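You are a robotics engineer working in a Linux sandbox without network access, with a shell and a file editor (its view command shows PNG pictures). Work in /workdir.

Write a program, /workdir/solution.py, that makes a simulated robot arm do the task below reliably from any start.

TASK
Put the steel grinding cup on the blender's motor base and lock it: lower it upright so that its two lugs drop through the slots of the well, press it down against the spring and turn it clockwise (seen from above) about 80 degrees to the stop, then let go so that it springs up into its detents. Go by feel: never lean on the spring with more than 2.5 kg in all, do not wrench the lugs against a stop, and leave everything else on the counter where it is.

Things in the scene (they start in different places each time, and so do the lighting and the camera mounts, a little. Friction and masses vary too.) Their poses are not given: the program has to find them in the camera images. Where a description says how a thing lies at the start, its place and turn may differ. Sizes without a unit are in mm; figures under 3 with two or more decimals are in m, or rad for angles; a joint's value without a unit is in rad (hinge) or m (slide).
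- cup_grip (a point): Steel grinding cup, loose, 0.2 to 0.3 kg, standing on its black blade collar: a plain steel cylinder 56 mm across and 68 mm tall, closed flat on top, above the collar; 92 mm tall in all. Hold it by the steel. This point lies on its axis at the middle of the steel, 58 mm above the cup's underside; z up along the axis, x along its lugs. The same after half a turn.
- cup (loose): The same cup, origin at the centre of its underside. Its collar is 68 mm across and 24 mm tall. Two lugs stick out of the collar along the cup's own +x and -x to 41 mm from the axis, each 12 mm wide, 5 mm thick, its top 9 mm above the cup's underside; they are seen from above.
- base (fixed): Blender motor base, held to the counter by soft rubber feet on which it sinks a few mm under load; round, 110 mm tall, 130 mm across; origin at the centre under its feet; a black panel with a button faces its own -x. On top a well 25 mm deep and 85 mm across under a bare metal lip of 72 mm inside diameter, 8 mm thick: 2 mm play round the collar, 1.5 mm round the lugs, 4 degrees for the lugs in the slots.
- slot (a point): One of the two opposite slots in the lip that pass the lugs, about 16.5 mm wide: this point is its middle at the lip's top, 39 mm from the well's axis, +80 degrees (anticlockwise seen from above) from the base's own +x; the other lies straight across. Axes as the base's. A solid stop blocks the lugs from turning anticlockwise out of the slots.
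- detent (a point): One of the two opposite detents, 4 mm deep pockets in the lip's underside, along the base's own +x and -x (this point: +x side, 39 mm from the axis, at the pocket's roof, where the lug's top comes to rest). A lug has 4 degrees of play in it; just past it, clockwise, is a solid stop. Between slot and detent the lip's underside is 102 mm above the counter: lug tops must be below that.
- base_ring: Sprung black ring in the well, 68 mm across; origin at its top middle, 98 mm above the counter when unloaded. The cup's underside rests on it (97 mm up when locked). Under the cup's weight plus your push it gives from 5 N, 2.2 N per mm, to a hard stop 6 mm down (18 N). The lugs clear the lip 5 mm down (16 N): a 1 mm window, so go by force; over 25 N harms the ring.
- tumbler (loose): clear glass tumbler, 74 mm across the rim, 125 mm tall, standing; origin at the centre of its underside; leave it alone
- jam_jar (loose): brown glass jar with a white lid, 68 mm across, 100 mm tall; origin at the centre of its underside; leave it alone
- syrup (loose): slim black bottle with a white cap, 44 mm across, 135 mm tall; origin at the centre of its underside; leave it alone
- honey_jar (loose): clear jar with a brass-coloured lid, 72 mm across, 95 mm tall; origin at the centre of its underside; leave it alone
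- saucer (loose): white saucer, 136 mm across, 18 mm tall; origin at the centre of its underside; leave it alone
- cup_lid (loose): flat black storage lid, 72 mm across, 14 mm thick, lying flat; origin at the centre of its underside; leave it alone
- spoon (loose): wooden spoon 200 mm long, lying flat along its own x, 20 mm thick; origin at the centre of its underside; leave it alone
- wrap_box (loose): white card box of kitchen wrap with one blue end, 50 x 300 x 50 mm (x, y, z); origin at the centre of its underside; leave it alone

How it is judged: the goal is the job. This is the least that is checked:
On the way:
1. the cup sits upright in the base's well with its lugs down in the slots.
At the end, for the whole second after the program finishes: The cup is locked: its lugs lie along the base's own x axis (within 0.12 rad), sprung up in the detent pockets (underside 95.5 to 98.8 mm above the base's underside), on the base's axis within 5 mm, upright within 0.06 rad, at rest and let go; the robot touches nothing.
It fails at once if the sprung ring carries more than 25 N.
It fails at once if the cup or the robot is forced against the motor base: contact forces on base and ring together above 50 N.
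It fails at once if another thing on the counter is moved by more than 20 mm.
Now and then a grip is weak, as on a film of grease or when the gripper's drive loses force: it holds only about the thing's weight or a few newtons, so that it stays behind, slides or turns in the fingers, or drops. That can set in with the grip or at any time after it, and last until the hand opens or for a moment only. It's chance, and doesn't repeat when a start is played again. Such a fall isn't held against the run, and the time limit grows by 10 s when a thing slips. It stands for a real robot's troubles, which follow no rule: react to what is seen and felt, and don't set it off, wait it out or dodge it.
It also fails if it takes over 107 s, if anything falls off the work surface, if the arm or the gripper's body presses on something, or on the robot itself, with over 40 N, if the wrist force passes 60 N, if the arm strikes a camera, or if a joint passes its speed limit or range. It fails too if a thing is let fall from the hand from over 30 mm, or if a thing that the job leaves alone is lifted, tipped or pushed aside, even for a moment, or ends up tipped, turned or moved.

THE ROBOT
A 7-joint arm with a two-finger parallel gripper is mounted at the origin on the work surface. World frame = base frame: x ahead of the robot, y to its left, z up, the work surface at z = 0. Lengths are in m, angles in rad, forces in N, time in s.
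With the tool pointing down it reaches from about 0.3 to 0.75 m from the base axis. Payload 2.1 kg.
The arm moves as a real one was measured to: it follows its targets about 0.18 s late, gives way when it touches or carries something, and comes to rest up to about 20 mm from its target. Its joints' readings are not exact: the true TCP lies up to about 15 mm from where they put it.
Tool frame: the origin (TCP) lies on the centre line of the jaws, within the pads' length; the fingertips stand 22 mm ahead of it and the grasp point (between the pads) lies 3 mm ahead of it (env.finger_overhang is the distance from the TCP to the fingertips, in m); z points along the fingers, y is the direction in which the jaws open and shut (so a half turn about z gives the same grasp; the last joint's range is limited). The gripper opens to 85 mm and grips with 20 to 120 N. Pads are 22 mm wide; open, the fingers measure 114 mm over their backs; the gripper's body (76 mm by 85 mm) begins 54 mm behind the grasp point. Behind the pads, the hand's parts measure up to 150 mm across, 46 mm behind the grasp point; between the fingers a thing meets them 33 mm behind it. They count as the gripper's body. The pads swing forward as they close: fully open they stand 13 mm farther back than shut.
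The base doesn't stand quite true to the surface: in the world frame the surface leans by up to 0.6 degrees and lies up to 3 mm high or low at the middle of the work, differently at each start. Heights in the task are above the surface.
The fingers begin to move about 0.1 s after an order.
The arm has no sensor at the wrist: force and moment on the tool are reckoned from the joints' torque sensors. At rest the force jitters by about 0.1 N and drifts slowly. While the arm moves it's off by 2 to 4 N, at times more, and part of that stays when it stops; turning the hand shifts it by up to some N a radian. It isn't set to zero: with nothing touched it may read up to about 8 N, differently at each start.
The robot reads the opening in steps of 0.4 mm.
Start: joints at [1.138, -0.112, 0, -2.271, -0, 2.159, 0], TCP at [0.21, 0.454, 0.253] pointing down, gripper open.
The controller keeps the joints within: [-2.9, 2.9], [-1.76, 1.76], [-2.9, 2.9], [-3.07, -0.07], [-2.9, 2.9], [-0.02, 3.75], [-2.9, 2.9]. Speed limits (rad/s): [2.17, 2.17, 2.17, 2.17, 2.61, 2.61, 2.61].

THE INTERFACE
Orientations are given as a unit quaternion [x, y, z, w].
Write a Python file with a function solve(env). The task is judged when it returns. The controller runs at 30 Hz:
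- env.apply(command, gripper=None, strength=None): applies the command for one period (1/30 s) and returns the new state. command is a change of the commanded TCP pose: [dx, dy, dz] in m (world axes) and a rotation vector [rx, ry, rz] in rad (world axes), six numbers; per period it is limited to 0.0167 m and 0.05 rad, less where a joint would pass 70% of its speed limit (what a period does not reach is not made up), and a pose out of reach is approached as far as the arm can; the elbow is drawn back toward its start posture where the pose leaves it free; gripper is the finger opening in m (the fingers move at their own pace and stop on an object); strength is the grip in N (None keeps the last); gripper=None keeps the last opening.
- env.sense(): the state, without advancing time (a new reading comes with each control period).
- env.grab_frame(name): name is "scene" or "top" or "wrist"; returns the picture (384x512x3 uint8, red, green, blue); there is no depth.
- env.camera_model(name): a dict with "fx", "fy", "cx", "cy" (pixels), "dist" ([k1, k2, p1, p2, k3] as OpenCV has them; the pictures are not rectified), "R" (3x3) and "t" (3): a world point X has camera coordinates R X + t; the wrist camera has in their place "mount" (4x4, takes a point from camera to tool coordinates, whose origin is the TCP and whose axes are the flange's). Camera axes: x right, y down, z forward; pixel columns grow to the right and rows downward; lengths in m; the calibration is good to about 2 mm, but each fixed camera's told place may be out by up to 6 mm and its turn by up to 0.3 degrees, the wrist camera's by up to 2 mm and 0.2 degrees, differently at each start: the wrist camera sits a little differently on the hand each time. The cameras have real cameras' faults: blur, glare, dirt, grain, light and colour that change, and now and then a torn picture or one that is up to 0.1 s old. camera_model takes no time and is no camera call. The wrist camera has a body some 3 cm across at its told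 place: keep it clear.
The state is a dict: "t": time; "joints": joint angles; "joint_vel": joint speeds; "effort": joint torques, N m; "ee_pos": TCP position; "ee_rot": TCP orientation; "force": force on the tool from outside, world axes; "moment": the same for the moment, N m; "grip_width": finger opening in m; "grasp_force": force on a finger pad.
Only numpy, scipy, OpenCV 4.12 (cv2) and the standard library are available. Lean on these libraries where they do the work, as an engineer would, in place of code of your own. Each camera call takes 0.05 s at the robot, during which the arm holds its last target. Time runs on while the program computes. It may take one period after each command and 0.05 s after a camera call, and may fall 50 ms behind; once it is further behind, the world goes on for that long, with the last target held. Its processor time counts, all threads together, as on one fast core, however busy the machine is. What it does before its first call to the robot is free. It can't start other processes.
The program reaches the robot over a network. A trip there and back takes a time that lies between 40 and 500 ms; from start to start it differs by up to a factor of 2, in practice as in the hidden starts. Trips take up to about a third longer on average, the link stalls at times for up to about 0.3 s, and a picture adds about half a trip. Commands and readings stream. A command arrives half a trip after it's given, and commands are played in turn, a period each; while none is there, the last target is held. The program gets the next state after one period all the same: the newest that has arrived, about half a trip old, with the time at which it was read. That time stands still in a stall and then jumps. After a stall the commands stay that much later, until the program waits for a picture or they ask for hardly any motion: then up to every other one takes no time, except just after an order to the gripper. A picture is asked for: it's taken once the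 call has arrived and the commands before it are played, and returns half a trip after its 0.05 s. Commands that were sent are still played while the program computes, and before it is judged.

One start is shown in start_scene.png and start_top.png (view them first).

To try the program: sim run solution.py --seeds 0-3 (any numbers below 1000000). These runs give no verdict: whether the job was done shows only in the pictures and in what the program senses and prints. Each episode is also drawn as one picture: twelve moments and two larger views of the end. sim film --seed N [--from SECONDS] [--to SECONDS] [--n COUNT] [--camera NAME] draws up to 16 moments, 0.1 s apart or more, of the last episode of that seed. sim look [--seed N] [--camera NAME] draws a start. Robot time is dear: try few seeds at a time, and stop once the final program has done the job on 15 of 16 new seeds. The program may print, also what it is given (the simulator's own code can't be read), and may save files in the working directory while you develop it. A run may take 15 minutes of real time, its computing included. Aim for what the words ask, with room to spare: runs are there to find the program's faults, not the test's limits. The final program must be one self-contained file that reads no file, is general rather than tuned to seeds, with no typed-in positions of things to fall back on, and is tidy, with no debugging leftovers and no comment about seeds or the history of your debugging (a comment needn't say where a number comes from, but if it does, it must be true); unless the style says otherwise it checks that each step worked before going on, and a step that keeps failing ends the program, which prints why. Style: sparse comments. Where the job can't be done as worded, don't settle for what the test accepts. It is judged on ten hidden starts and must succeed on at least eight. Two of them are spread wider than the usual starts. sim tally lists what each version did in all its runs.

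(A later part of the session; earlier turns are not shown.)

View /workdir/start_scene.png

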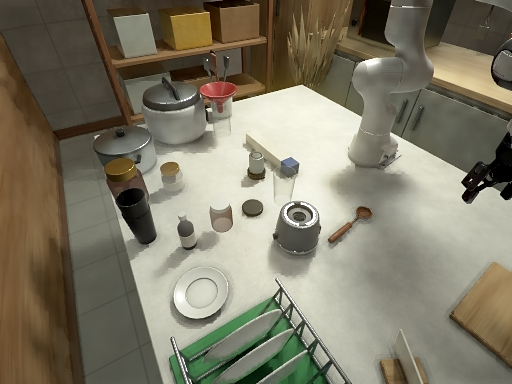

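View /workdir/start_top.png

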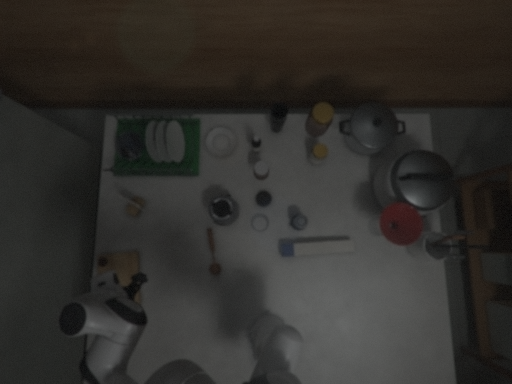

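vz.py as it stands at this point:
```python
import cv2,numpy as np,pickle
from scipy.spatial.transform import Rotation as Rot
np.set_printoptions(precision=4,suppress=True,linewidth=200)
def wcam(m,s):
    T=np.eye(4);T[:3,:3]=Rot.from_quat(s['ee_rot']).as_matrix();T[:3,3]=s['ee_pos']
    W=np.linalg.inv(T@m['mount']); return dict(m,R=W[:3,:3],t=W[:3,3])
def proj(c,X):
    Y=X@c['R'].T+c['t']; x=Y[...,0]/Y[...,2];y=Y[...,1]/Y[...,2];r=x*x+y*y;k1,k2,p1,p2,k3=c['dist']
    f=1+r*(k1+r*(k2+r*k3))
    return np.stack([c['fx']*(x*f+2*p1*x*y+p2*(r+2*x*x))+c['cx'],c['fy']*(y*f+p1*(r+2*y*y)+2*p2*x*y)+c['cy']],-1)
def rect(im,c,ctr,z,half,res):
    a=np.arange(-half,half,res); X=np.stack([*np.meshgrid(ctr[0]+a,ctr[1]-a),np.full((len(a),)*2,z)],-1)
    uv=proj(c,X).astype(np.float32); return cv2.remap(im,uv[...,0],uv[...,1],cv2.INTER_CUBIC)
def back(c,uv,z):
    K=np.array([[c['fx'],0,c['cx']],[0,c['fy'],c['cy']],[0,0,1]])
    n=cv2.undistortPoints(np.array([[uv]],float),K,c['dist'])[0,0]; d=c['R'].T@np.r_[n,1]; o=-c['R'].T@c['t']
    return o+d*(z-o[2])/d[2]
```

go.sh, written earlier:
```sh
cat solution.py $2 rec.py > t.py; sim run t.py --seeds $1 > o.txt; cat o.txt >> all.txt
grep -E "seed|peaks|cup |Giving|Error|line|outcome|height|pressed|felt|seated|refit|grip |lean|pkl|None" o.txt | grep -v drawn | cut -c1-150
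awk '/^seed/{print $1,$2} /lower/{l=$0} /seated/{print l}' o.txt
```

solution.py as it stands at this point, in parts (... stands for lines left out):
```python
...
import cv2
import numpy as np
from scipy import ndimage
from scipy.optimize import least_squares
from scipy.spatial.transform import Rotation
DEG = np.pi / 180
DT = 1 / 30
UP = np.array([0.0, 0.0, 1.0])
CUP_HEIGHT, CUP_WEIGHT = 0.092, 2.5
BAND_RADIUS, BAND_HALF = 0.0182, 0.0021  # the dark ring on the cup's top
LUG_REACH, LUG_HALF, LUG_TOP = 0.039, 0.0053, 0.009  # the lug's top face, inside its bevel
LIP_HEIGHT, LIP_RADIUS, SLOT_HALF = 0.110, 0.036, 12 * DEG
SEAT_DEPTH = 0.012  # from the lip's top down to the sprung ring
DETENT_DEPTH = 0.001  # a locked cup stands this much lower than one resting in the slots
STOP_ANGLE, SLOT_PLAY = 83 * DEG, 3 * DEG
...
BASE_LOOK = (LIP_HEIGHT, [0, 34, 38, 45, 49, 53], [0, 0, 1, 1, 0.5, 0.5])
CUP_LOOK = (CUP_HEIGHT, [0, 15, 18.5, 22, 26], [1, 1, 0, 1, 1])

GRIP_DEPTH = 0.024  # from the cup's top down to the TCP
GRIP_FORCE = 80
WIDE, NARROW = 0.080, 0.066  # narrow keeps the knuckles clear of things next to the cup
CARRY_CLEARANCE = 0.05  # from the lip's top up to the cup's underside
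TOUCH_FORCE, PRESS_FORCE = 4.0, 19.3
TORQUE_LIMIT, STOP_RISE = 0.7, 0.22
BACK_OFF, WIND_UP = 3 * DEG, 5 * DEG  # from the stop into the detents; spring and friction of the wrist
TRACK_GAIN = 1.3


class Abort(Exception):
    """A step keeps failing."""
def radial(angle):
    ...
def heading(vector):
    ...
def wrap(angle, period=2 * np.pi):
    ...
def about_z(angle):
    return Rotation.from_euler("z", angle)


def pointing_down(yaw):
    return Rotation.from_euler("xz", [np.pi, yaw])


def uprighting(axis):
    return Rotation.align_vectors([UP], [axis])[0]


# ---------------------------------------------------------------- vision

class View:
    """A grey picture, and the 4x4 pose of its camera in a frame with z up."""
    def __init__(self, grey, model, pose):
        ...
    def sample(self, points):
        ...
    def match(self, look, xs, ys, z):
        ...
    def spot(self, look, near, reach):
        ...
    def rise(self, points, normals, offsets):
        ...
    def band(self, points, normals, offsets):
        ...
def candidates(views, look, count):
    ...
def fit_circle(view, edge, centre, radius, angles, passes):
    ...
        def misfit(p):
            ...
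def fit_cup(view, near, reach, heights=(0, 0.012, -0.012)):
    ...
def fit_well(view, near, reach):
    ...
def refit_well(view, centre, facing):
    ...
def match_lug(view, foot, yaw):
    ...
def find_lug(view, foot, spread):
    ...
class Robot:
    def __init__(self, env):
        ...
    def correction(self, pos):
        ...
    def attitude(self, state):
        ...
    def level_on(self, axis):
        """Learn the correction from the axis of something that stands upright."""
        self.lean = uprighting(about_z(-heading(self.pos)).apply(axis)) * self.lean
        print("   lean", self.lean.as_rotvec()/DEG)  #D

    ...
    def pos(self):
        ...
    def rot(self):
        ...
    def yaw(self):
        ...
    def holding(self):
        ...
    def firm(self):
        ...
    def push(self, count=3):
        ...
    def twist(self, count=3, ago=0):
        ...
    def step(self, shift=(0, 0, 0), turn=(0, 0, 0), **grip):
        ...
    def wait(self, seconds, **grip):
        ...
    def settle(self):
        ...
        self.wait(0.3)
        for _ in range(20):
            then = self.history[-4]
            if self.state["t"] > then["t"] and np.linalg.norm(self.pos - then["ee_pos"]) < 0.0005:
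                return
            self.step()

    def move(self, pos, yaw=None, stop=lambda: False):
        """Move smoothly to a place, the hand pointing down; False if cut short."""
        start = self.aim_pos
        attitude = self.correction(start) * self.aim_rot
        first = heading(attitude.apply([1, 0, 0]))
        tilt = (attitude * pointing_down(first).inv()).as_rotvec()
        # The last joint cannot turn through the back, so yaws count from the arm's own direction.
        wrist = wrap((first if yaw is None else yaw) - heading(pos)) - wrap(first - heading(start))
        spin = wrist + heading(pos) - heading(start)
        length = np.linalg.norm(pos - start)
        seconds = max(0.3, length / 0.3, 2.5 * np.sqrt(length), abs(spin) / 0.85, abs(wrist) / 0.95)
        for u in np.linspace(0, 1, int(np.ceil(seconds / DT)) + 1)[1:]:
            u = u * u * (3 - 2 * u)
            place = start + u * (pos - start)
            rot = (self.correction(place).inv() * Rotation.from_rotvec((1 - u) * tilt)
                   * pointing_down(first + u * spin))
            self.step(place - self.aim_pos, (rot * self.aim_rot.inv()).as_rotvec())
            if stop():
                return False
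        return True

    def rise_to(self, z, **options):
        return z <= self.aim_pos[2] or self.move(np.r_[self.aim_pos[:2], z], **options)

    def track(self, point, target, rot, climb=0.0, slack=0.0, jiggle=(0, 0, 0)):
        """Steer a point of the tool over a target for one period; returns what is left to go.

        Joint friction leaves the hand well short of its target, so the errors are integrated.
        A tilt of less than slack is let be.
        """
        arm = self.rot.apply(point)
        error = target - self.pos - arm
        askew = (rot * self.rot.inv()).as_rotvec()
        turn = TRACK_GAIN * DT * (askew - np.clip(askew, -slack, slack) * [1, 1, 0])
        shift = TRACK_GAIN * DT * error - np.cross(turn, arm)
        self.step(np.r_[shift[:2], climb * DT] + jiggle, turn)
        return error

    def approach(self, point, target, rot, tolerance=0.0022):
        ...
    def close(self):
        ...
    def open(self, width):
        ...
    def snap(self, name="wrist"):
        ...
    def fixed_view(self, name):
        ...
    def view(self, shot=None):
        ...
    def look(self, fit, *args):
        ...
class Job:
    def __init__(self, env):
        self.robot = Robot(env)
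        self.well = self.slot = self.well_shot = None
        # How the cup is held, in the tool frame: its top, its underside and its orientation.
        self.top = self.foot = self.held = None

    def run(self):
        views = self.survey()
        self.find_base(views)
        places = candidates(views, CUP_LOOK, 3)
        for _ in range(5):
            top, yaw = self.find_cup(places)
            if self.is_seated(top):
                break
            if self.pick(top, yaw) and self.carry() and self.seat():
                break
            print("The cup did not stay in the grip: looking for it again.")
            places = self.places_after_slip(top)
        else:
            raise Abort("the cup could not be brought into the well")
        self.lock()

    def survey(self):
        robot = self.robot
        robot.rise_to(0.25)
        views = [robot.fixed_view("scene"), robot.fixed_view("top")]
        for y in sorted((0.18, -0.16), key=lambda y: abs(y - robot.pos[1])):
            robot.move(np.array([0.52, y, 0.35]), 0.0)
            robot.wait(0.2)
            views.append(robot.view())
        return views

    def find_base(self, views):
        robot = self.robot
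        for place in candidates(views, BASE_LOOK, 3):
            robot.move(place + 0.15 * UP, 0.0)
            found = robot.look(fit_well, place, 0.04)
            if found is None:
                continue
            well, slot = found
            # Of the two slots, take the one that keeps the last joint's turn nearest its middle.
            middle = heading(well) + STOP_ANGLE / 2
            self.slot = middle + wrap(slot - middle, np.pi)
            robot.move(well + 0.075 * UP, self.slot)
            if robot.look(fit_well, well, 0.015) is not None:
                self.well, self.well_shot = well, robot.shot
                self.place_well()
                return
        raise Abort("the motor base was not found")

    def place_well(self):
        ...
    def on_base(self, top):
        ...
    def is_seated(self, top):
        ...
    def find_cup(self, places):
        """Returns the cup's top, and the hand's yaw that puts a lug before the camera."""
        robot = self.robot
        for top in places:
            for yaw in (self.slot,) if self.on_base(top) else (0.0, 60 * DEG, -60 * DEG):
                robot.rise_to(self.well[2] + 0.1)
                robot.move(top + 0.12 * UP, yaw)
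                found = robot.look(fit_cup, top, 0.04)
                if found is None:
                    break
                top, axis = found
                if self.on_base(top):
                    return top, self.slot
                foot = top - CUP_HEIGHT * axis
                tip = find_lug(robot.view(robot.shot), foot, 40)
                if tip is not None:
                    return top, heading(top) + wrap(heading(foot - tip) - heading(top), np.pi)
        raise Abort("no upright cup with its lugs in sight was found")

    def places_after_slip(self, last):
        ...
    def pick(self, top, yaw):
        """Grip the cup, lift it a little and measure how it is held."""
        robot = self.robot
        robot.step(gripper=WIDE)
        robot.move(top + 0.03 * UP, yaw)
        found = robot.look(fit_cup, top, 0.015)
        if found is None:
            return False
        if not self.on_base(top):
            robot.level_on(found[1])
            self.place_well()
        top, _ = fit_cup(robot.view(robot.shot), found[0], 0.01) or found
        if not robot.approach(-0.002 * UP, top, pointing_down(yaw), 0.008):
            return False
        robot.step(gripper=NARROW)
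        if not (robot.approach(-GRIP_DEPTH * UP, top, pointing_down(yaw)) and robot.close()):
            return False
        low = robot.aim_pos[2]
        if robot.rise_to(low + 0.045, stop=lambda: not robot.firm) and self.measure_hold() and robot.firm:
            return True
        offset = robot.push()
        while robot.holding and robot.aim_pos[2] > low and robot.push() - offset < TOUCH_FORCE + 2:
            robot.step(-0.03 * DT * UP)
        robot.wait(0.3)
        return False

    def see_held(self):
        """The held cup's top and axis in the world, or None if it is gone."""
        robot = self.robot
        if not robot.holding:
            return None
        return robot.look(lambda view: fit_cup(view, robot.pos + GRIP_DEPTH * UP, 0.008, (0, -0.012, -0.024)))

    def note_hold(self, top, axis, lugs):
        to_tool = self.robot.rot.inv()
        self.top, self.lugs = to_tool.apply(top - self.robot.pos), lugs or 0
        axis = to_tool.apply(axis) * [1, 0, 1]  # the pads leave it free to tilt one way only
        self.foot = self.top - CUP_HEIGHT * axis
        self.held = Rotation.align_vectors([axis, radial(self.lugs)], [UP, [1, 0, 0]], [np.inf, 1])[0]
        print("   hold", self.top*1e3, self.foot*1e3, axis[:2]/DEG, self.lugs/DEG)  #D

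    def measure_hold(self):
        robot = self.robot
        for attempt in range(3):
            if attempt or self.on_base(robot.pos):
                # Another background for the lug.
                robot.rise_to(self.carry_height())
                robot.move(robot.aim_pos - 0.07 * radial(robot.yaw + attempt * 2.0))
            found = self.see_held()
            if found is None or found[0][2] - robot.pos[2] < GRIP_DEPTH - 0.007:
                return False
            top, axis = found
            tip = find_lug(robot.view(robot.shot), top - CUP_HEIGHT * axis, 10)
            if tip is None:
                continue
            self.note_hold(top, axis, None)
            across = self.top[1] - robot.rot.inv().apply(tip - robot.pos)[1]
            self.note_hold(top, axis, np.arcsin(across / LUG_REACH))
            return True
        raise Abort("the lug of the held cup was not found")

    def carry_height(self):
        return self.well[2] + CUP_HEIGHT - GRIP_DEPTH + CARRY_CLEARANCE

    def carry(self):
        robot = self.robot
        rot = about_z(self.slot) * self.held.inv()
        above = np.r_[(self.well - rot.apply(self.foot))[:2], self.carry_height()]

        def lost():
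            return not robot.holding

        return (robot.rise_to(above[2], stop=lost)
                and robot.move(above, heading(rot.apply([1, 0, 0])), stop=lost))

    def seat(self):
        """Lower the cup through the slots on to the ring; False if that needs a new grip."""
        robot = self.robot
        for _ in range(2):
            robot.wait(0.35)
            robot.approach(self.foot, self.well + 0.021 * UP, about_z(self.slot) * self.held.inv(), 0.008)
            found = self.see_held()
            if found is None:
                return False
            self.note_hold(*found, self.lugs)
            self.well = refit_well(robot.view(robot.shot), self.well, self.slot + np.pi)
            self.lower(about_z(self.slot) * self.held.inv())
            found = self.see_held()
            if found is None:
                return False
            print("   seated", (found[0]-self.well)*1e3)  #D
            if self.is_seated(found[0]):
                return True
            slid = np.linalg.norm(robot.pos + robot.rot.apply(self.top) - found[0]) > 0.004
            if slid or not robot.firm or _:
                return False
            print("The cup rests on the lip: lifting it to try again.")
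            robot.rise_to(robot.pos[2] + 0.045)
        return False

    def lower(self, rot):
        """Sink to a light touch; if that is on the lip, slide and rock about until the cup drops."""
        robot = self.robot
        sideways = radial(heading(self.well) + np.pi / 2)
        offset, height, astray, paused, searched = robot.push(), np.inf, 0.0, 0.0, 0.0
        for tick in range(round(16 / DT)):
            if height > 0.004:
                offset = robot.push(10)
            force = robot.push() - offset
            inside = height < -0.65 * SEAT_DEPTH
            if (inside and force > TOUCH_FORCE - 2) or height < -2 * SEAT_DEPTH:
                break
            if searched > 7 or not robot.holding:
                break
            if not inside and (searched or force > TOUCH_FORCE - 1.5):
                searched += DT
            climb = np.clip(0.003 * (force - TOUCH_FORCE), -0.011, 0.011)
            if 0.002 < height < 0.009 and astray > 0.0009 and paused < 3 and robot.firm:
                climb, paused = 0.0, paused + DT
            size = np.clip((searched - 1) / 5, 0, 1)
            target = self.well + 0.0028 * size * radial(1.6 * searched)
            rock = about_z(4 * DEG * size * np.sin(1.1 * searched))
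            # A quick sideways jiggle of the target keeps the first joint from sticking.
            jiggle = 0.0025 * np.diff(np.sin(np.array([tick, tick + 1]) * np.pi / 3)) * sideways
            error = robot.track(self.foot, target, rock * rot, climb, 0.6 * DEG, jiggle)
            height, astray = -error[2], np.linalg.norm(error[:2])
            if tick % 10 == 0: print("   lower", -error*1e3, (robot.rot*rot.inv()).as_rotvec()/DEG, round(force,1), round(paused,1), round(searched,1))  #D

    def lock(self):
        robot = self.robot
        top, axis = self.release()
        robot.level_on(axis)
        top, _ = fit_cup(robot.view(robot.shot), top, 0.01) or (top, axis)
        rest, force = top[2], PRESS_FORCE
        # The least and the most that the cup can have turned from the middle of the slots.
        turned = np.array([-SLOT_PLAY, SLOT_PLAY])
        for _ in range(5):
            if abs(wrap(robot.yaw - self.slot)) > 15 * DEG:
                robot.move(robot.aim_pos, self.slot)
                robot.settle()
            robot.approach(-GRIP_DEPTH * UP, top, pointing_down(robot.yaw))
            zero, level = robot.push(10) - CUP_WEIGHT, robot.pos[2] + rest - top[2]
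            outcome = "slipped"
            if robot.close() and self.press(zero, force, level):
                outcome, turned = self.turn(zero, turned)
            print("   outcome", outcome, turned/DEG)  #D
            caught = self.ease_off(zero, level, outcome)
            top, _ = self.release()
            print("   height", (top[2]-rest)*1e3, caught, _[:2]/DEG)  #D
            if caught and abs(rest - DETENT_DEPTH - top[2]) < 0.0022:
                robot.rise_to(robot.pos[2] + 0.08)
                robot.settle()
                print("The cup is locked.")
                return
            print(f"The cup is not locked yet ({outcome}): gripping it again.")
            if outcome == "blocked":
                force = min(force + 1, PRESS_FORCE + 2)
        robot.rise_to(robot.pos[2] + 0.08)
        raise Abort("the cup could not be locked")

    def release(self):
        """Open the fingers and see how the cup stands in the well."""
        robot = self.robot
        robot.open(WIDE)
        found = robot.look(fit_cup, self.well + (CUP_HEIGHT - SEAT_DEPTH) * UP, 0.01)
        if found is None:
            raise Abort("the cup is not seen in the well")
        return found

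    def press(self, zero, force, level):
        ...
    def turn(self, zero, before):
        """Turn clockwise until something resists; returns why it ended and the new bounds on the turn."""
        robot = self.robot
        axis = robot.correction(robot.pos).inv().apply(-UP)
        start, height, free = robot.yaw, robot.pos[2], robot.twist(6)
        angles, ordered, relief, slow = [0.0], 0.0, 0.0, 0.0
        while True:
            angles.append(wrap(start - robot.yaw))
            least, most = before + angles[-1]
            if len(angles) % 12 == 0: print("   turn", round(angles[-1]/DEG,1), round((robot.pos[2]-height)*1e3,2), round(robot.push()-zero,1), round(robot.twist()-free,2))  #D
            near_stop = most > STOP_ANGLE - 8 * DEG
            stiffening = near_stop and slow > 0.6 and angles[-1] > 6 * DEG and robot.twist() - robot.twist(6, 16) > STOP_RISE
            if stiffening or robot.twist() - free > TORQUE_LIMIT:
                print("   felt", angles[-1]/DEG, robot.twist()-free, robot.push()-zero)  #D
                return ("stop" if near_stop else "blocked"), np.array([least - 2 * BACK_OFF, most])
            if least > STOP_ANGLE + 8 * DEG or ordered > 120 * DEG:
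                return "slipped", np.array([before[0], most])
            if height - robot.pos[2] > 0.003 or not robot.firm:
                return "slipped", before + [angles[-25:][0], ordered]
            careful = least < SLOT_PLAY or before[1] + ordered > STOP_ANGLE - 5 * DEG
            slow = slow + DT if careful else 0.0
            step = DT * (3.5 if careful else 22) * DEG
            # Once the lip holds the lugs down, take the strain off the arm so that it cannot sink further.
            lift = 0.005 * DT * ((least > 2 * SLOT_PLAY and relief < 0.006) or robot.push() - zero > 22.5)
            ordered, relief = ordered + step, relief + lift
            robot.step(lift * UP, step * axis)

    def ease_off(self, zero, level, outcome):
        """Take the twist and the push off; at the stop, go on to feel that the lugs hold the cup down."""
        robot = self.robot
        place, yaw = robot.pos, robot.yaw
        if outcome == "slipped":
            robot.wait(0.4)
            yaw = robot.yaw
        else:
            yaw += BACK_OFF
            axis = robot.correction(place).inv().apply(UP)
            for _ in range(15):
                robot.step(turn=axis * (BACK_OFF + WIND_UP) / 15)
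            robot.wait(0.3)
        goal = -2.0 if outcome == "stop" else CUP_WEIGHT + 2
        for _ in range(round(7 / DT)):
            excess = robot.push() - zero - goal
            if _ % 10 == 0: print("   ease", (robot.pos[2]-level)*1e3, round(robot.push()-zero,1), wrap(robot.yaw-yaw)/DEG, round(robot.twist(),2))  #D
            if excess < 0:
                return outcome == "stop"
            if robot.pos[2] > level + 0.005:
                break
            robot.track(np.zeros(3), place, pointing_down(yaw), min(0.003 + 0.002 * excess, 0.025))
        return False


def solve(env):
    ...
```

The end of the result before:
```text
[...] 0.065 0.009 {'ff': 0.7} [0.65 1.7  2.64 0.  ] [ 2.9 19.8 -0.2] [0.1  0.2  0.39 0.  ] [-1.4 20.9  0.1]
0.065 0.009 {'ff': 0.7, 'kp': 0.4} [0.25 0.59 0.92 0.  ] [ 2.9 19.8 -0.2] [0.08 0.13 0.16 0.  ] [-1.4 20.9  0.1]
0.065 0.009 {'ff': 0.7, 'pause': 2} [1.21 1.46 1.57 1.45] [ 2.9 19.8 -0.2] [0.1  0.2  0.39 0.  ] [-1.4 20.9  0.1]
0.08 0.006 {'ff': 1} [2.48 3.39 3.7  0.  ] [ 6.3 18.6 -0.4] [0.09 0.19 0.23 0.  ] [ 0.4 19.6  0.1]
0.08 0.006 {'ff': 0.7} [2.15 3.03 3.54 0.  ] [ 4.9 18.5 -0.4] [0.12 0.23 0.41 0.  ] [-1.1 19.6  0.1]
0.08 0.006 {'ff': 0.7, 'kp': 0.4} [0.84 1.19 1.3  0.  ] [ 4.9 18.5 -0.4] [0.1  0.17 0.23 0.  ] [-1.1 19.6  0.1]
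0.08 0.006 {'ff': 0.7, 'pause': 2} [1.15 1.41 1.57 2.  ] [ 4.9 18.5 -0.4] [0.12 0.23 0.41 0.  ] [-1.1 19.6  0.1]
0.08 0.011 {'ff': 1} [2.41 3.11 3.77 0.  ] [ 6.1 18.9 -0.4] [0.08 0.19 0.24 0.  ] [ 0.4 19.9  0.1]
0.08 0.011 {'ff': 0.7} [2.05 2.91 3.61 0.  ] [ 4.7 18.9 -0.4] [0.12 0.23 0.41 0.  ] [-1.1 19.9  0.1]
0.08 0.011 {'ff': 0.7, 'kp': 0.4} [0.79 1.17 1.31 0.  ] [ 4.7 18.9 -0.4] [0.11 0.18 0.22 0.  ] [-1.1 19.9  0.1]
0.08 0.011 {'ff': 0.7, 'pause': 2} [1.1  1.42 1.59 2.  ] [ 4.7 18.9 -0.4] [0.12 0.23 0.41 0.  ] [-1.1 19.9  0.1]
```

```bash
cd /workdir; python3 - <<'E'
exec(open('ed.py').read())
between("    def move(self, pos","    def rise_to(",'''    def move(self, pos, rot=None, stop=lambda: False):
        """Move smoothly to a pose, or to a place with the hand pointing down; False if cut short."""
        start = self.aim_pos
        first, first_tilt = yaw_and_tilt(self.correction(start) * self.aim_rot)
        last, last_tilt = (first, np.zeros(3)) if rot is None else yaw_and_tilt(rot)
        # The last joint cannot turn through the back, so yaws count from the arm's own direction.
        wrist = wrap(last - heading(pos)) - wrap(first - heading(start))
        spin = wrist + heading(pos) - heading(start)
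        length = np.linalg.norm(pos - start)
        seconds = max(0.3, length / 0.3, 2.5 * np.sqrt(length), abs(spin) / 0.85, abs(wrist) / 0.95)
        for u in np.linspace(0, 1, int(np.ceil(seconds / DT)) + 1)[1:]:
            u = u * u * (3 - 2 * u)
            place = start + u * (pos - start)
            tilt = Rotation.from_rotvec(first_tilt + u * (last_tilt - first_tilt))
            aim = self.correction(place).inv() * tilt * pointing_down(first + u * spin)
            self.step(place - self.aim_pos, (aim * self.aim_rot.inv()).as_rotvec())
            if stop():
                return False
        return True

''')
rep('''def uprighting(axis):
    return Rotation.align_vectors([UP], [axis])[0]
''','''def yaw_and_tilt(rot):
    yaw = heading(rot.apply([1, 0, 0]))
    return yaw, (rot * pointing_down(yaw).inv()).as_rotvec()
''')
rep("self.lean = uprighting(about_z(-heading(self.pos)).apply(axis)) * self.lean","self.lean = Rotation.align_vectors([UP], [about_z(-heading(self.pos)).apply(axis)])[0] * self.lean")
rep("0.35]), 0.0)","0.35]), pointing_down(0))")
rep("0.15 * UP, 0.0)","0.15 * UP, pointing_down(0))")
rep("0.075 * UP, self.slot)","0.075 * UP, pointing_down(self.slot))")
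rep("0.12 * UP, yaw)","0.12 * UP, pointing_down(yaw))")
rep("0.03 * UP, yaw)","0.03 * UP, pointing_down(yaw))")
rep("robot.move(robot.aim_pos, self.slot)","robot.move(robot.aim_pos, pointing_down(self.slot))")
rep("slack=0.0, jiggle=(0, 0, 0))","slack=0.0, extra=(0, 0, 0))")
rep("climb * DT] + jiggle, turn)","climb * DT] + extra, turn)")
rep("if self.pick(top, yaw) and self.carry() and self.seat():","if self.pick(top, yaw) and self.seat():")
rep('''            self.note_hold(top, axis, None)
            across = self.top[1] - robot.rot.inv().apply(tip - robot.pos)[1]
            self.note_hold(top, axis, np.arcsin(across / LUG_REACH))
''','''            self.lugs = np.arcsin(robot.rot.inv().apply(top - tip)[1] / LUG_REACH)
            self.note_hold(top, axis)
''')
rep("def note_hold(self, top, axis, lugs):","def note_hold(self, top, axis):")
rep("self.top, self.lugs = to_tool.apply(top - self.robot.pos), lugs or 0","self.top = to_tool.apply(top - self.robot.pos)")
rep('''its top, its underside and its orientation.
        self.top = self.foot = self.held = None''','''its top, its underside, its lugs' angle, its orientation.
        self.top = self.foot = self.lugs = self.held = None''')
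between("    def carry(self)","            found = self.see_held()\n            if found is None:\n                return False\n            print(\"   seated",'''    def carry(self):
        """Bring the cup to 20 mm above the well; False if it is lost on the way.

        The last stretch runs down and a little inward, and leads the hand by the joints' friction,
        so that every joint already slides the way it will when the cup is lowered.
        """
        robot = self.robot
        outward, sideways = radial(heading(self.well)), radial(heading(self.well) + np.pi / 2)
        rot = Rotation.from_rotvec(-1.3 * DEG * sideways) * about_z(self.slot) * self.held.inv()
        hover = self.well - rot.apply(self.foot) + 0.0035 * outward + 0.026 * UP
        above = hover + 0.007 * outward + (CARRY_CLEARANCE - 0.026) * UP

        def lost():
            return not robot.holding

        return (robot.rise_to(above[2], stop=lost) and robot.move(above, rot, lost)
                and robot.move(hover, rot, lost))

    def seat(self):
        """Lower the cup through the slots on to the ring; False if that needs a new grip."""
        robot = self.robot
        for _ in range(2):
            found = self.see_held() if self.carry() else None
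            if found is None:
                return False
            self.note_hold(*found)
            self.well = refit_well(robot.view(robot.shot), self.well, self.slot + np.pi)
            self.lower(about_z(self.slot) * self.held.inv())
''')
rep('''            if slid or not robot.firm or _:
                return False
            print("The cup rests on the lip: lifting it to try again.")
            robot.rise_to(robot.pos[2] + 0.045)
''','''            print("The cup rests on the lip.")
            if slid or not robot.firm:
                break
''')
rep('''        offset, height, astray, paused, searched = robot.push(), np.inf, 0.0, 0.0, 0.0
''','''        offset, height, searched = robot.push(), np.inf, 0.0
        error, answered = np.zeros(3), np.zeros(3)
''')
rep('''            if 0.002 < height < 0.009 and astray > 0.0009 and paused < 3 and robot.firm:
                climb, paused = 0.0, paused + DT
''','')
rep('''            error = robot.track(self.foot, target, rock * rot, climb, 0.6 * DEG, jiggle)
            height, astray = -error[2], np.linalg.norm(error[:2])
''','''            proportional, answered = 0.4 * (error - answered) * [1, 1, 0], error
            error = robot.track(self.foot, target, rock * rot, climb, 0.6 * DEG, jiggle + proportional)
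            height = -error[2]
''')
rep("round(paused,1), ","")
rep('''        robot.level_on(axis)
''','''        # The ring's outline gives the tilt across the line of sight best, and the pads impose only that.
        across = robot.rot.apply([0, 1, 0])
        robot.level_on(UP + across * np.clip(axis @ across, -DEG, DEG))
''')
rep('''        robot.open(WIDE)
        found = robot.look(fit_cup, self.well + (CUP_HEIGHT - SEAT_DEPTH) * UP, 0.01)''','''        top = self.well + (CUP_HEIGHT - SEAT_DEPTH) * UP
        robot.open(WIDE)
        robot.rise_to(top[2] - GRIP_DEPTH + 0.016)
        found = robot.look(fit_cup, top, 0.01)''')
rep('''            if robot.close() and self.press(zero, force, level):''','''            under_lip = rest - top[2] > 0.003
            if robot.close() and self.press(zero, PRESS_FORCE - 1.5 if under_lip else force, level):''')
rep('''            if outcome == "blocked":
                force = min(force + 1, PRESS_FORCE + 2)''','''            if outcome == "blocked" and not under_lip:
                force = min(force + 1, PRESS_FORCE + 2)''')
between("            near_stop = most","            if least > STOP_ANGLE + 8",'''            # The moment's offset wanders as the hand turns, so a stop is told by a quick rise.
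            sliding = len(angles) > 19 and angles[-19] > 0.5 * DEG
            rise = robot.twist() - (robot.twist(6, 16) if sliding else free)
            if rise > (STOP_RISE if sliding and slow > 0.6 else TORQUE_LIMIT):
                print("   felt", angles[-1]/DEG, rise, robot.push()-zero)  #D
                outcome = "stop" if most > STOP_ANGLE - 8 * DEG else "blocked"
                return outcome, np.array([least - 2 * BACK_OFF, most])
''')
rep("TORQUE_LIMIT, STOP_RISE = 0.7, 0.22","TORQUE_LIMIT, STOP_RISE = 0.6, 0.22")
rep('''            lift = 0.005 * DT * ((least > 2 * SLOT_PLAY and relief < 0.006) or robot.push() - zero > 22.5)''','''            lift = 0.008 * DT * ((least > SLOT_PLAY and relief < 0.007) or robot.push() - zero > 22.5)''')
rep("min(0.003 + 0.002 * excess, 0.025)","min(0.006 + 0.002 * excess, 0.028)")
save()
E
sed -i 's/^awk.*/awk '"'"'\/^seed.*ran\/{print $1,$2} \/lower\/{gsub(\/[][]\/," ");if($5<3.5\&\&$5>-4)print}'"'"' o.txt/' go.sh; bash go.sh 200-205
```

```text
seed 200: ran (87.53 s, 0.39 s of it while the program computed)
  peaks (forces smoothed over 0.04 s; joint_speed as a share of its limit): {'wrist_N': 20.55, 'joint_speed': 0.55}
    14.0    lean [1.1208 1.4722 0.    ]
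    19.1    grip 0.054740000000000004 84.53035712242126
    24.6    refit [0.0276 0.5436 0.    ] 0.9782608695652174
    35.3    seated [ 0.0522 -0.7499 89.8341]
    35.3 The cup rests on the lip.
    37.6    refit [-0.0506 -0.3705  0.    ] 0.9565217391304348
    48.5    seated [-1.1282 -0.3668 83.6322]
    50.2    lean [ 1.1916  1.711  -0.0014]
    53.8    grip 0.054740000000000004 83.12531232833862
    57.8    pressed 7.661604727241144 19.533104213965178
    59.2    outcome slipped [-2.7696  7.7833]
    62.9    height 0.1919086205695586 False [0.2775 0.1524]
    62.9 The cup is not locked yet (slipped): gripping it again.
    66.4    grip 0.054740000000000004 83.39384078979492
    70.3    pressed 7.84672520406926 19.730861554739977
    80.7    felt 83.7461466814564 0.2552571856559163 21.052286886821594
    80.7    outcome stop [74.9766 91.5295]
    84.4    height -0.7849029144796627 True [ 0.0682 -0.2077]
    86.0 The cup is locked.
    d/r_46210.pkl
seed 201: ran (65.16 s, 0.47 s of it while the program computed)
  peaks (forces smoothed over 0.04 s; joint_speed as a share of its limit): {'wrist_N': 17.41, 'joint_speed': 0.56}
    18.8    lean [0.9381 1.8783 0.    ]
    22.2    grip 0.054740000000000004 85.0679361820221
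    27.8    refit [0.3474 0.8987 0.    ] 1.0
    32.3    seated [-0.7338 -1.3257 79.6094]
    34.2    lean [1.3433 0.9643 0.0141]
    36.7    grip 0.054740000000000004 84.25656795501709
    39.0    outcome slipped [-3.  3.]
    42.8    height -0.08238629787327145 False [-0.1171  0.1766]
    42.8 The cup is not locked yet (slipped): gripping it again.
    46.3    grip 0.054740000000000004 83.46320986747742
    50.1    pressed 8.782965996562226 19.664144909536958
    57.9    felt 80.86011631527191 0.2459571939766688 16.438606245528632
    57.9    outcome stop [71.8601 83.8601]
    62.0    height -0.6380213056543238 True [-0.232  -0.4741]
    63.6 The cup is locked.
    d/r_83049.pkl
seed 202: ran (51.61 s, 0.38 s of it while the program computed)
  peaks (forces smoothed over 0.04 s; joint_speed as a share of its limit): {'wrist_N': 16.83, 'joint_speed': 0.55}
    16.2    lean [0.9225 0.8089 0.    ]
    19.4    grip 0.054740000000000004 84.33619022369385
    24.2    refit [-0.3554  0.325   0.    ] 0.9130434782608695
    28.7    seated [ 1.2534  0.0991 79.6783]
    30.3    lean [ 0.8333  0.9512 -0.0018]
    33.1    grip 0.054740000000000004 83.47081661224365
    36.6    pressed 8.259315813176793 19.68079283973752
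    45.0    felt 81.68787085684635 0.2302005071501604 15.924806966394481
    45.0    outcome stop [72.6879 84.6879]
    48.8    height -1.227784265522558 True [ 0.305  -0.1183]
    50.2 The cup is locked.
    d/r_78232.pkl
seed 203: ran (57.74 s, 0.51 s of it while the program computed)
  peaks (forces smoothed over 0.04 s; joint_speed as a share of its limit): {'wrist_N': 17.55, 'joint_speed': 0.55}
    15.8    lean [1.6085 1.2216 0.    ]
    20.7    grip 0.054740000000000004 84.3400776386261
    25.5    refit [0.2081 0.5173 0.    ] 0.9130434782608695
    33.3    seated [-0.2782 -1.3596 80.4691]
    35.1    lean [ 1.6398  1.3509 -0.0015]
    38.4    grip 0.054740000000000004 83.67713212966919
    42.3    pressed 8.480039169249192 19.687075034525137
    50.5    felt 82.68343884026027 0.23759179155952936 17.725922693295566
    50.5    outcome stop [73.6834 85.6834]
    54.8    height -1.200652121152057 True [-0.2641 -0.4559]
    56.3 The cup is locked.
    d/r_74556.pkl
seed 204: ran (50.27 s, 0.38 s of it while the program computed)
  peaks (forces smoothed over 0.04 s; joint_speed as a share of its limit): {'wrist_N': 16.65, 'joint_speed': 0.54}
    12.5    lean [0.8949 1.3707 0.    ]
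    15.8    grip 0.054740000000000004 84.64598894119263
    21.3    refit [-0.0623  0.0955  0.    ] 1.0
    26.0    seated [ 0.1877  0.3612 78.2229]
    27.6    lean [0.8519 1.1275 0.0014]
    31.0    grip 0.054740000000000004 83.48835468292236
    34.8    pressed 8.40839681557376 19.678199563238287
    43.2    felt 82.35513112273789 0.2343413974337672 16.467651175955137
    43.2    outcome stop [73.3551 85.3551]
    47.3    height -0.9433412307677802 True [ 0.1603 -0.0563]
    48.8 The cup is locked.
    d/r_22758.pkl
seed 205: ran (21.77 s, 0.4 s of it while the program computed)
  peaks (forces smoothed over 0.04 s; joint_speed as a share of its limit): {'wrist_N': 6.57, 'joint_speed': 0.57}
      hits = view.eye + rays * ((p[:3] - view.eye) @ axis / (rays @ axis))[:, None]
      hits = view.eye + rays * ((p[:3] - view.eye) @ axis / (rays @ axis))[:, None]
      hits = view.eye + rays * ((p[:3] - view.eye) @ axis / (rays @ axis))[:, None]
    13.9    lean [1.1276 1.037  0.    ]
    18.9    grip 0.054740000000000004 84.39553499221802
      File "/workdir/t.py", line 776, in solve
      File "/workdir/t.py", line 754, in solve
      File "/workdir/t.py", line 427, in run
      File "/workdir/t.py", line 523, in pick
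      File "/workdir/t.py", line 553, in measure_hold
      File "/workdir/t.py", line 536, in see_held
      File "/workdir/t.py", line 404, in look
      File "/workdir/t.py", line 536, in <lambda>
      File "/workdir/t.py", line 176, in fit_cup
      File "/workdir/t.py", line 164, in fit_circle
        raise ValueError("Residuals are not finite in the initial point.")
    ValueError: Residuals are not finite in the initial point.
    d/r_56334.pkl
seed 200:
    27.4    lower  -0.0667 -0.0146  3.1861   -0.5361  0.275   0.2164  0.0 0.0
    27.7    lower  -0.0308 -0.1771 -0.4041   -0.5076  0.2608  0.1931  -0.4 0.0
    28.0    lower  -0.0287 -0.2883 -1.027    -0.4178  0.2106  0.0896  2.4 0.0
    28.3    lower   0.0138 -0.1586 -1.4829   -0.3718  0.1528  0.0463  4.9 0.3
    28.7    lower   0.056  -0.0328 -1.7074   -0.3279  0.1113  0.0485  6.0 0.7
    29.0    lower  -0.0134 -0.3114 -1.7741   -0.2978  0.1044  0.0087  5.7 1.0
    29.3    lower   0.1484 -0.1943 -1.7698   -0.271   0.1007  0.0031  6.2 1.3
    29.7    lower   0.3808 -0.1579 -1.7796   -0.2404  0.0956  0.0142  5.7 1.7
    30.0    lower   0.6195 -0.2108 -1.6523   -0.2217  0.0815 -0.0197  4.8 2.0
    30.3    lower   0.7914  0.3793 -1.4622   -0.204   0.0549  0.0523  4.0 2.3
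    30.7    lower   0.622   0.8244 -1.3881   -0.1838  0.0371  0.2341  2.8 2.7
    31.0    lower   0.078   0.7307 -1.3482   -0.1713  0.0246  0.4045  2.0 3.0
    31.3    lower  -0.5263  0.7655 -1.3358   -0.1592  0.0145  0.4659  2.4 3.3
    31.7    lower  -1.1298  0.2737 -1.3396   -0.1448  0.0082  0.4956  1.6 3.7
    32.0    lower  -1.4819 -0.776  -1.3523   -0.1355  0.0089  0.46    1.7 4.0
    32.3    lower  -1.2368 -1.5081 -1.4129   -0.1291 -0.0028  0.4516  2.2 4.3
    32.7    lower  -0.7235 -2.064  -1.7245   -0.0921  0.0131 -0.2037  3.2 4.7
    33.0    lower  -0.0851 -2.3411 -2.0544   -0.06    0.0898 -1.3276  4.9 5.0
    33.3    lower   0.6124 -1.8698 -2.4312   -0.0246  0.1749 -2.5239  6.6 5.3
    33.7    lower   1.3578 -0.9139 -2.5513   -0.0096  0.2012 -2.9977  6.4 5.7
    34.0    lower   1.6618  0.4823 -2.5502   -0.0069  0.2002 -3.0111  6.9 6.0
    34.3    lower   1.1575  1.9959 -2.2886   -0.0064  0.17   -3.0009  6.1 6.3
    34.7    lower   0.1495  2.8564 -1.9064   -0.0234  0.0964 -2.0258  3.5 6.7
    35.0    lower  -0.4894  2.4932 -1.5155   -0.0786 -0.1149 -0.0447  1.8 7.0
    40.7    lower  -0.0357  0.0962  0.3828   -0.1687 -0.1141 -0.4734  0.1 0.0
    41.0    lower   0.0474  0.2819 -1.1691   -0.1712 -0.1363 -0.4547  1.7 0.0
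    41.3    lower   0.0591  0.2612 -1.6506   -0.1832 -0.1942 -0.4599  3.6 0.2
    41.6    lower   0.0603  0.2583 -1.9969   -0.1913 -0.2322 -0.4602  5.5 0.5
    42.0    lower   0.0531  0.2641 -2.1083   -0.1922 -0.2403 -0.4622  6.0 0.9
    42.3    lower   0.0821  0.1468 -2.1194   -0.1925 -0.2403 -0.4623  5.8 1.2
    42.6    lower   0.277   0.0613 -2.1118   -0.1921 -0.2402 -0.4639  6.0 1.5
    43.0    lower   0.5194  0.1792 -2.1204   -0.1924 -0.2398 -0.4642  5.9 1.9
    43.3    lower   0.674   0.5047 -2.0963   -0.1934 -0.2476 -0.4549  5.8 2.2
    43.7    lower   0.6874  0.9185 -1.8287   -0.2048 -0.2811 -0.1274  4.6 2.5
    44.0    lower   0.4297  1.1873 -1.6483   -0.2178 -0.3186  0.2251  3.3 2.9
    44.3    lower  -0.0904  0.9872 -1.5551   -0.2296 -0.3487  0.6     2.5 3.2
    44.7    lower  -0.7324  0.6048 -1.5538   -0.2321 -0.3545  0.6812  2.3 3.5
    45.0    lower  -1.1895 -0.1325 -1.5572   -0.2328 -0.3574  0.676   2.2 3.9
    45.3    lower  -1.2098 -1.0786 -1.5523   -0.233  -0.3587  0.6729  2.1 4.2
    45.6    lower  -0.6869 -1.8779 -1.5484   -0.1868 -0.3648  0.4583  2.1 4.5
    46.0    lower  -0.1354 -2.2008 -1.8759   -0.1436 -0.2844 -0.7291  3.4 4.9
    46.3    lower   0.8758 -2.1121 -3.8825   -0.1126 -0.2198 -2.2876  1.3 5.2
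seed 201:
    30.3    lower  -0.3655 -0.1255  3.4825    0.6577 -0.3192  0.7453  -0.1 0.0
    30.7    lower  -0.147   0.0349 -0.116     0.6206 -0.3045  0.4973  -0.3 0.0
    31.0    lower   0.0555  0.3873 -3.6267    0.583  -0.2925  0.2077  -0.2 0.0
seed 202:
    26.9    lower  0.1374 0.2067 1.4221   0.0553 0.5023 0.0783  0.4 0.0
    27.3    lower  -0.0269 -0.0854 -2.3074   0.0632 0.5014 0.0618  0.6 0.0
seed 203:
    28.4    lower  0.043  0.2774 2.3339   -0.1064 -0.0194 -0.0155  0.2 0.0
    28.7    lower   0.0352  0.2081 -0.7325   -0.0603 -0.0435  0.0233  1.2 0.0
    29.1    lower   0.2584  0.201  -1.1335   -0.019  -0.1344  0.0424  2.8 0.1
    29.4    lower   0.219  -0.0898 -1.5677    0.0227 -0.2083  0.0664  4.2 0.4
    29.8    lower   0.1788 -0.2273 -1.7164    0.0641 -0.2233  0.0354  4.5 0.7
    30.1    lower   0.3075  0.0761 -1.7462    0.0979 -0.2412  0.0365  4.9 1.1
    30.4    lower   0.3945 -0.2058 -1.7749    0.1383 -0.2498  0.0386  4.4 1.4
    30.8    lower   0.5986 -0.3007 -1.7915    0.1674 -0.257   0.0085  4.5 1.7
    31.1    lower   0.8902  0.2028 -1.7978    0.1941 -0.2651  0.0713  4.7 2.1
    31.4    lower   0.9257  0.4745 -1.7873    0.2228 -0.2904  0.2532  4.0 2.4
    31.8    lower   0.6973  0.6428 -1.764     0.2374 -0.3208  0.4484  3.9 2.7
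    32.1    lower  -0.0947  0.7063 -2.6258    0.2449 -0.3416  0.4918  0.9 3.1
seed 204:
    24.1    lower  -0.1823  0.1138  0.9871   -0.4444  0.1572  0.1158  0.4 0.0
    24.5    lower  -0.1163 -0.1021 -2.773    -0.4339  0.1533  0.0752  0.6 0.0
seed 205:
```

```bash
cd /workdir; for s in 200 203 205; do awk "/^seed $s: ran/,/pkl/" o.txt | grep -E "wellfit|cupfit|hold|lug|refit|approach|seated" | head -32| cut -c1-130; echo; done; python3 - <<'E'
from vz import *
def get(f,t): 
    S=pickle.load(open(f'd/{f}.pkl','rb'))['shots'];return min(S,key=lambda s:abs(s[1]['t']-t))[0]
im=[get('r_46210',9),get('r_46210',24.9),get('r_46210',35.6),get('r_46210',50.5),get('r_74556',25.8),get('r_56334',21)]
im=[np.clip((i/255.)**.8*1.1*255,0,255).astype(np.uint8)[100:,120:390] for i in im]
cv2.imwrite('m.png',cv2.resize(np.vstack([np.hstack(im[3*i:3*i+3]) for i in range(2)])[:,:,::-1],None,fx=2.4,fy=2.4,interpolation=cv2.INTER_CUBIC))
E
```

View /workdir/m.png

```text
    6.7    wellfit [ 566.2289 -108.4795  121.0551] 57.5 0.8333333333333334 0.09857599215997451
    8.8    wellfit [ 567.0616 -106.5759  119.3031] 57.5 0.8916666666666667 0.09896227005828624
    8.8    wellfit [ 567.0616 -106.5759  119.3031] 57.5 0.8916666666666667 0.09896227005828624
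    12.3    cupfit (array([573.4435, 277.5782, 101.338 ]), array([-2.009 ,  0.5455])) 0.95
    12.3    lug 40.5007715975881 -16.63178822750386 0.08733203351455532
    14.0    cupfit (array([571.1239, 279.2841, 101.2923]), array([-1.8126,  0.3699])) 1.0
    14.0    wellfit [ 565.2498 -104.6522  119.601 ] 57.5 0.8833333333333333 0.1012616807998788
    14.0    cupfit (array([570.3859, 279.4237, 101.266 ]), array([-0.1314, -0.0127])) 1.0
    15.5    approach [-0.781  -1.2517 -5.6346] [-0.3569 -0.7146 -0.0947]
    18.4    approach [2.0232 1.0024 4.8226] [0.0457 0.0624 0.1409]
    20.3    cupfit (array([574.4307, 281.2318, 142.6024]), array([ 1.105 , -0.2211])) 0.9416666666666667
    20.3    lug 37.99999999999997 -18.009260921716645 0.15744459055032062
    20.3    hold [ -0.7903   0.6059 -26.1727] [-3.2902  0.6059 65.7925] [ 1.5569 -0.    ] 0.5936798718598986
    24.6    cupfit (array([ 564.1931, -103.8383,  232.2019]), array([0.5895, 0.7583])) 0.9333333333333333
    24.6    hold [ -0.7872   0.5488 -26.2683] [-4.1143  0.5488 65.6705] [2.072 0.   ] 0.5936798718598986
    24.6    refit [0.0276 0.5436 0.    ] 0.9782608695652174
    35.3    cupfit (array([ 565.3297, -104.8585,  209.4351]), array([-0.2368, -0.2155])) 0.9166666666666666
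    35.3    seated [ 0.0522 -0.7499 89.8341]
    37.6    cupfit (array([ 564.3826, -103.3027,  231.965 ]), array([0.2047, 0.0165])) 0.925
    37.6    hold [ -0.7528   0.5631 -26.1798] [-4.007   0.5631 65.7614] [2.0266 0.    ] 0.5936798718598986
    37.6    refit [-0.0506 -0.3705  0.    ] 0.9565217391304348
    48.5    cupfit (array([ 564.0986, -104.8458,  203.2331]), array([-0.2926, -0.0476])) 0.925
    48.5    seated [-1.1282 -0.3668 83.6322]
    50.2    cupfit (array([ 565.9814, -102.5666,  198.8908]), array([0.0073, 0.311 ])) 1.0
    50.2    cupfit (array([ 565.9782, -102.6885,  199.0066]), array([0.2272, 0.2641])) 0.9916666666666667
    53.1    approach [-0.4954 -0.4583  0.3505] [ 0.0278 -0.2638  0.0426]
    62.9    cupfit (array([ 566.7352, -103.3397,  199.1985]), array([0.2775, 0.1524])) 1.0
    65.7    approach [0.8675 0.2886 0.9131] [-0.0456 -0.3436  0.1409]
    84.4    cupfit (array([ 566.1326, -104.5407,  198.2217]), array([ 0.0682, -0.2077])) 0.9916666666666667

    6.6    wellfit [ 567.4078 -152.1831  122.3818] 60.99999999999999 0.7583333333333333 0.12399702636429856
    8.6    wellfit [ 567.4255 -150.1385  118.9532] 60.99999999999999 0.8083333333333333 0.12048873112039604
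    8.6    wellfit [ 567.4255 -150.1385  118.9532] 60.99999999999999 0.8083333333333333 0.12048873112039604
    11.9    cupfit (array([575.6165, 137.8145,  99.9379]), array([-1.9471,  0.9117])) 1.0
    11.9    lug 33.00378766141846 -7.366848674796458 0.033369522015603226
    14.1    cupfit (array([575.0367, 139.0078, 100.2676]), array([-1.5058,  1.3245])) 1.0
    14.1    lug 39.500000000000014 62.42941285182623 0.11595505458169182
    15.8    cupfit (array([573.4233, 141.0361,  99.7012]), array([-1.573 ,  1.2663])) 1.0
    15.8    wellfit [ 566.225  -147.7117  119.579 ] 60.99999999999999 0.825 0.12693347261917654
    15.8    cupfit (array([572.7124, 141.6164,  99.663 ]), array([ 0.0597, -0.0332])) 1.0
    17.2    approach [-0.2223  0.3269 -6.8999] [-0.7268 -0.5807 -0.6145]
    20.0    approach [1.4713 1.2118 3.6671] [0.3957 0.0774 0.0829]
    21.8    cupfit (array([578.415 , 142.8917, 141.9719]), array([0.2982, 0.621 ])) 0.8666666666666667
    21.8    lug 38.25081698473903 61.55213908510865 0.1883508724983244
    21.8    hold [  1.2836  -0.0195 -26.3492] [ 0.1027 -0.0195 65.6412] [0.7354 0.    ] 0.8809032648600954
    25.5    cupfit (array([ 565.4958, -146.9309,  231.7625]), array([1.0047, 0.1467])) 0.8333333333333334
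    25.5    hold [  1.2796  -0.0072 -26.4597] [-0.312  -0.0072 65.5157] [0.9912 0.    ] 0.8809032648600954
    25.5    refit [0.2081 0.5173 0.    ] 0.9130434782608695
    33.3    cupfit (array([ 566.1549, -148.554 ,  200.048 ]), array([ 0.4598, -0.611 ])) 0.8416666666666667
    33.3    seated [-0.2782 -1.3596 80.4691]
    35.1    cupfit (array([ 566.3961, -145.8875,  199.3803]), array([0.0898, 0.3115])) 1.0
    35.1    cupfit (array([ 566.4254, -145.8953,  199.3818]), array([0.2187, 0.238 ])) 1.0
    37.7    approach [0.3741 0.0364 0.492 ] [ 0.0011 -0.2055  0.037 ]
    54.8    cupfit (array([ 568.8311, -148.6561,  198.1811]), array([-0.2641, -0.4559])) 0.9916666666666667

    6.6    wellfit [ 507.1406 -291.1432  120.6684] 58.00000000000001 0.7083333333333334 0.18083554076089414
    8.5    wellfit [ 509.2268 -290.3701  118.8645] 58.5 0.8416666666666667 0.18529980642064497
    8.5    wellfit [ 509.2268 -290.3701  118.8645] 58.5 0.8416666666666667 0.18529980642064497
    12.2    cupfit (array([555.7673, 273.1918, 101.6219]), array([-2.5633,  0.2849])) 1.0
    12.2    lug 39.77829181852837 48.063257735126385 0.1181983405064535
    13.9    cupfit (array([555.0706, 273.6642, 101.5179]), array([-1.4306,  0.5475])) 1.0
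    13.9    wellfit [ 508.5437 -288.4306  119.3806] 58.5 0.7833333333333333 0.19124284950618048
    13.9    cupfit (array([554.3959, 273.9528, 101.4134]), array([-0.0219, -0.0674])) 1.0
    15.3    approach [ 0.727  -0.7776 -1.512 ] [-0.3043 -0.4726  0.2602]
    18.1    approach [0.5975 0.8621 5.7645] [ 0.1854  0.1286 -0.1449]
        if robot.rise_to(low + 0.045, stop=lambda: not robot.firm) and self.measure_hold() and robot.firm:
      File "/workdir/t.py", line 553, in measure_hold
```

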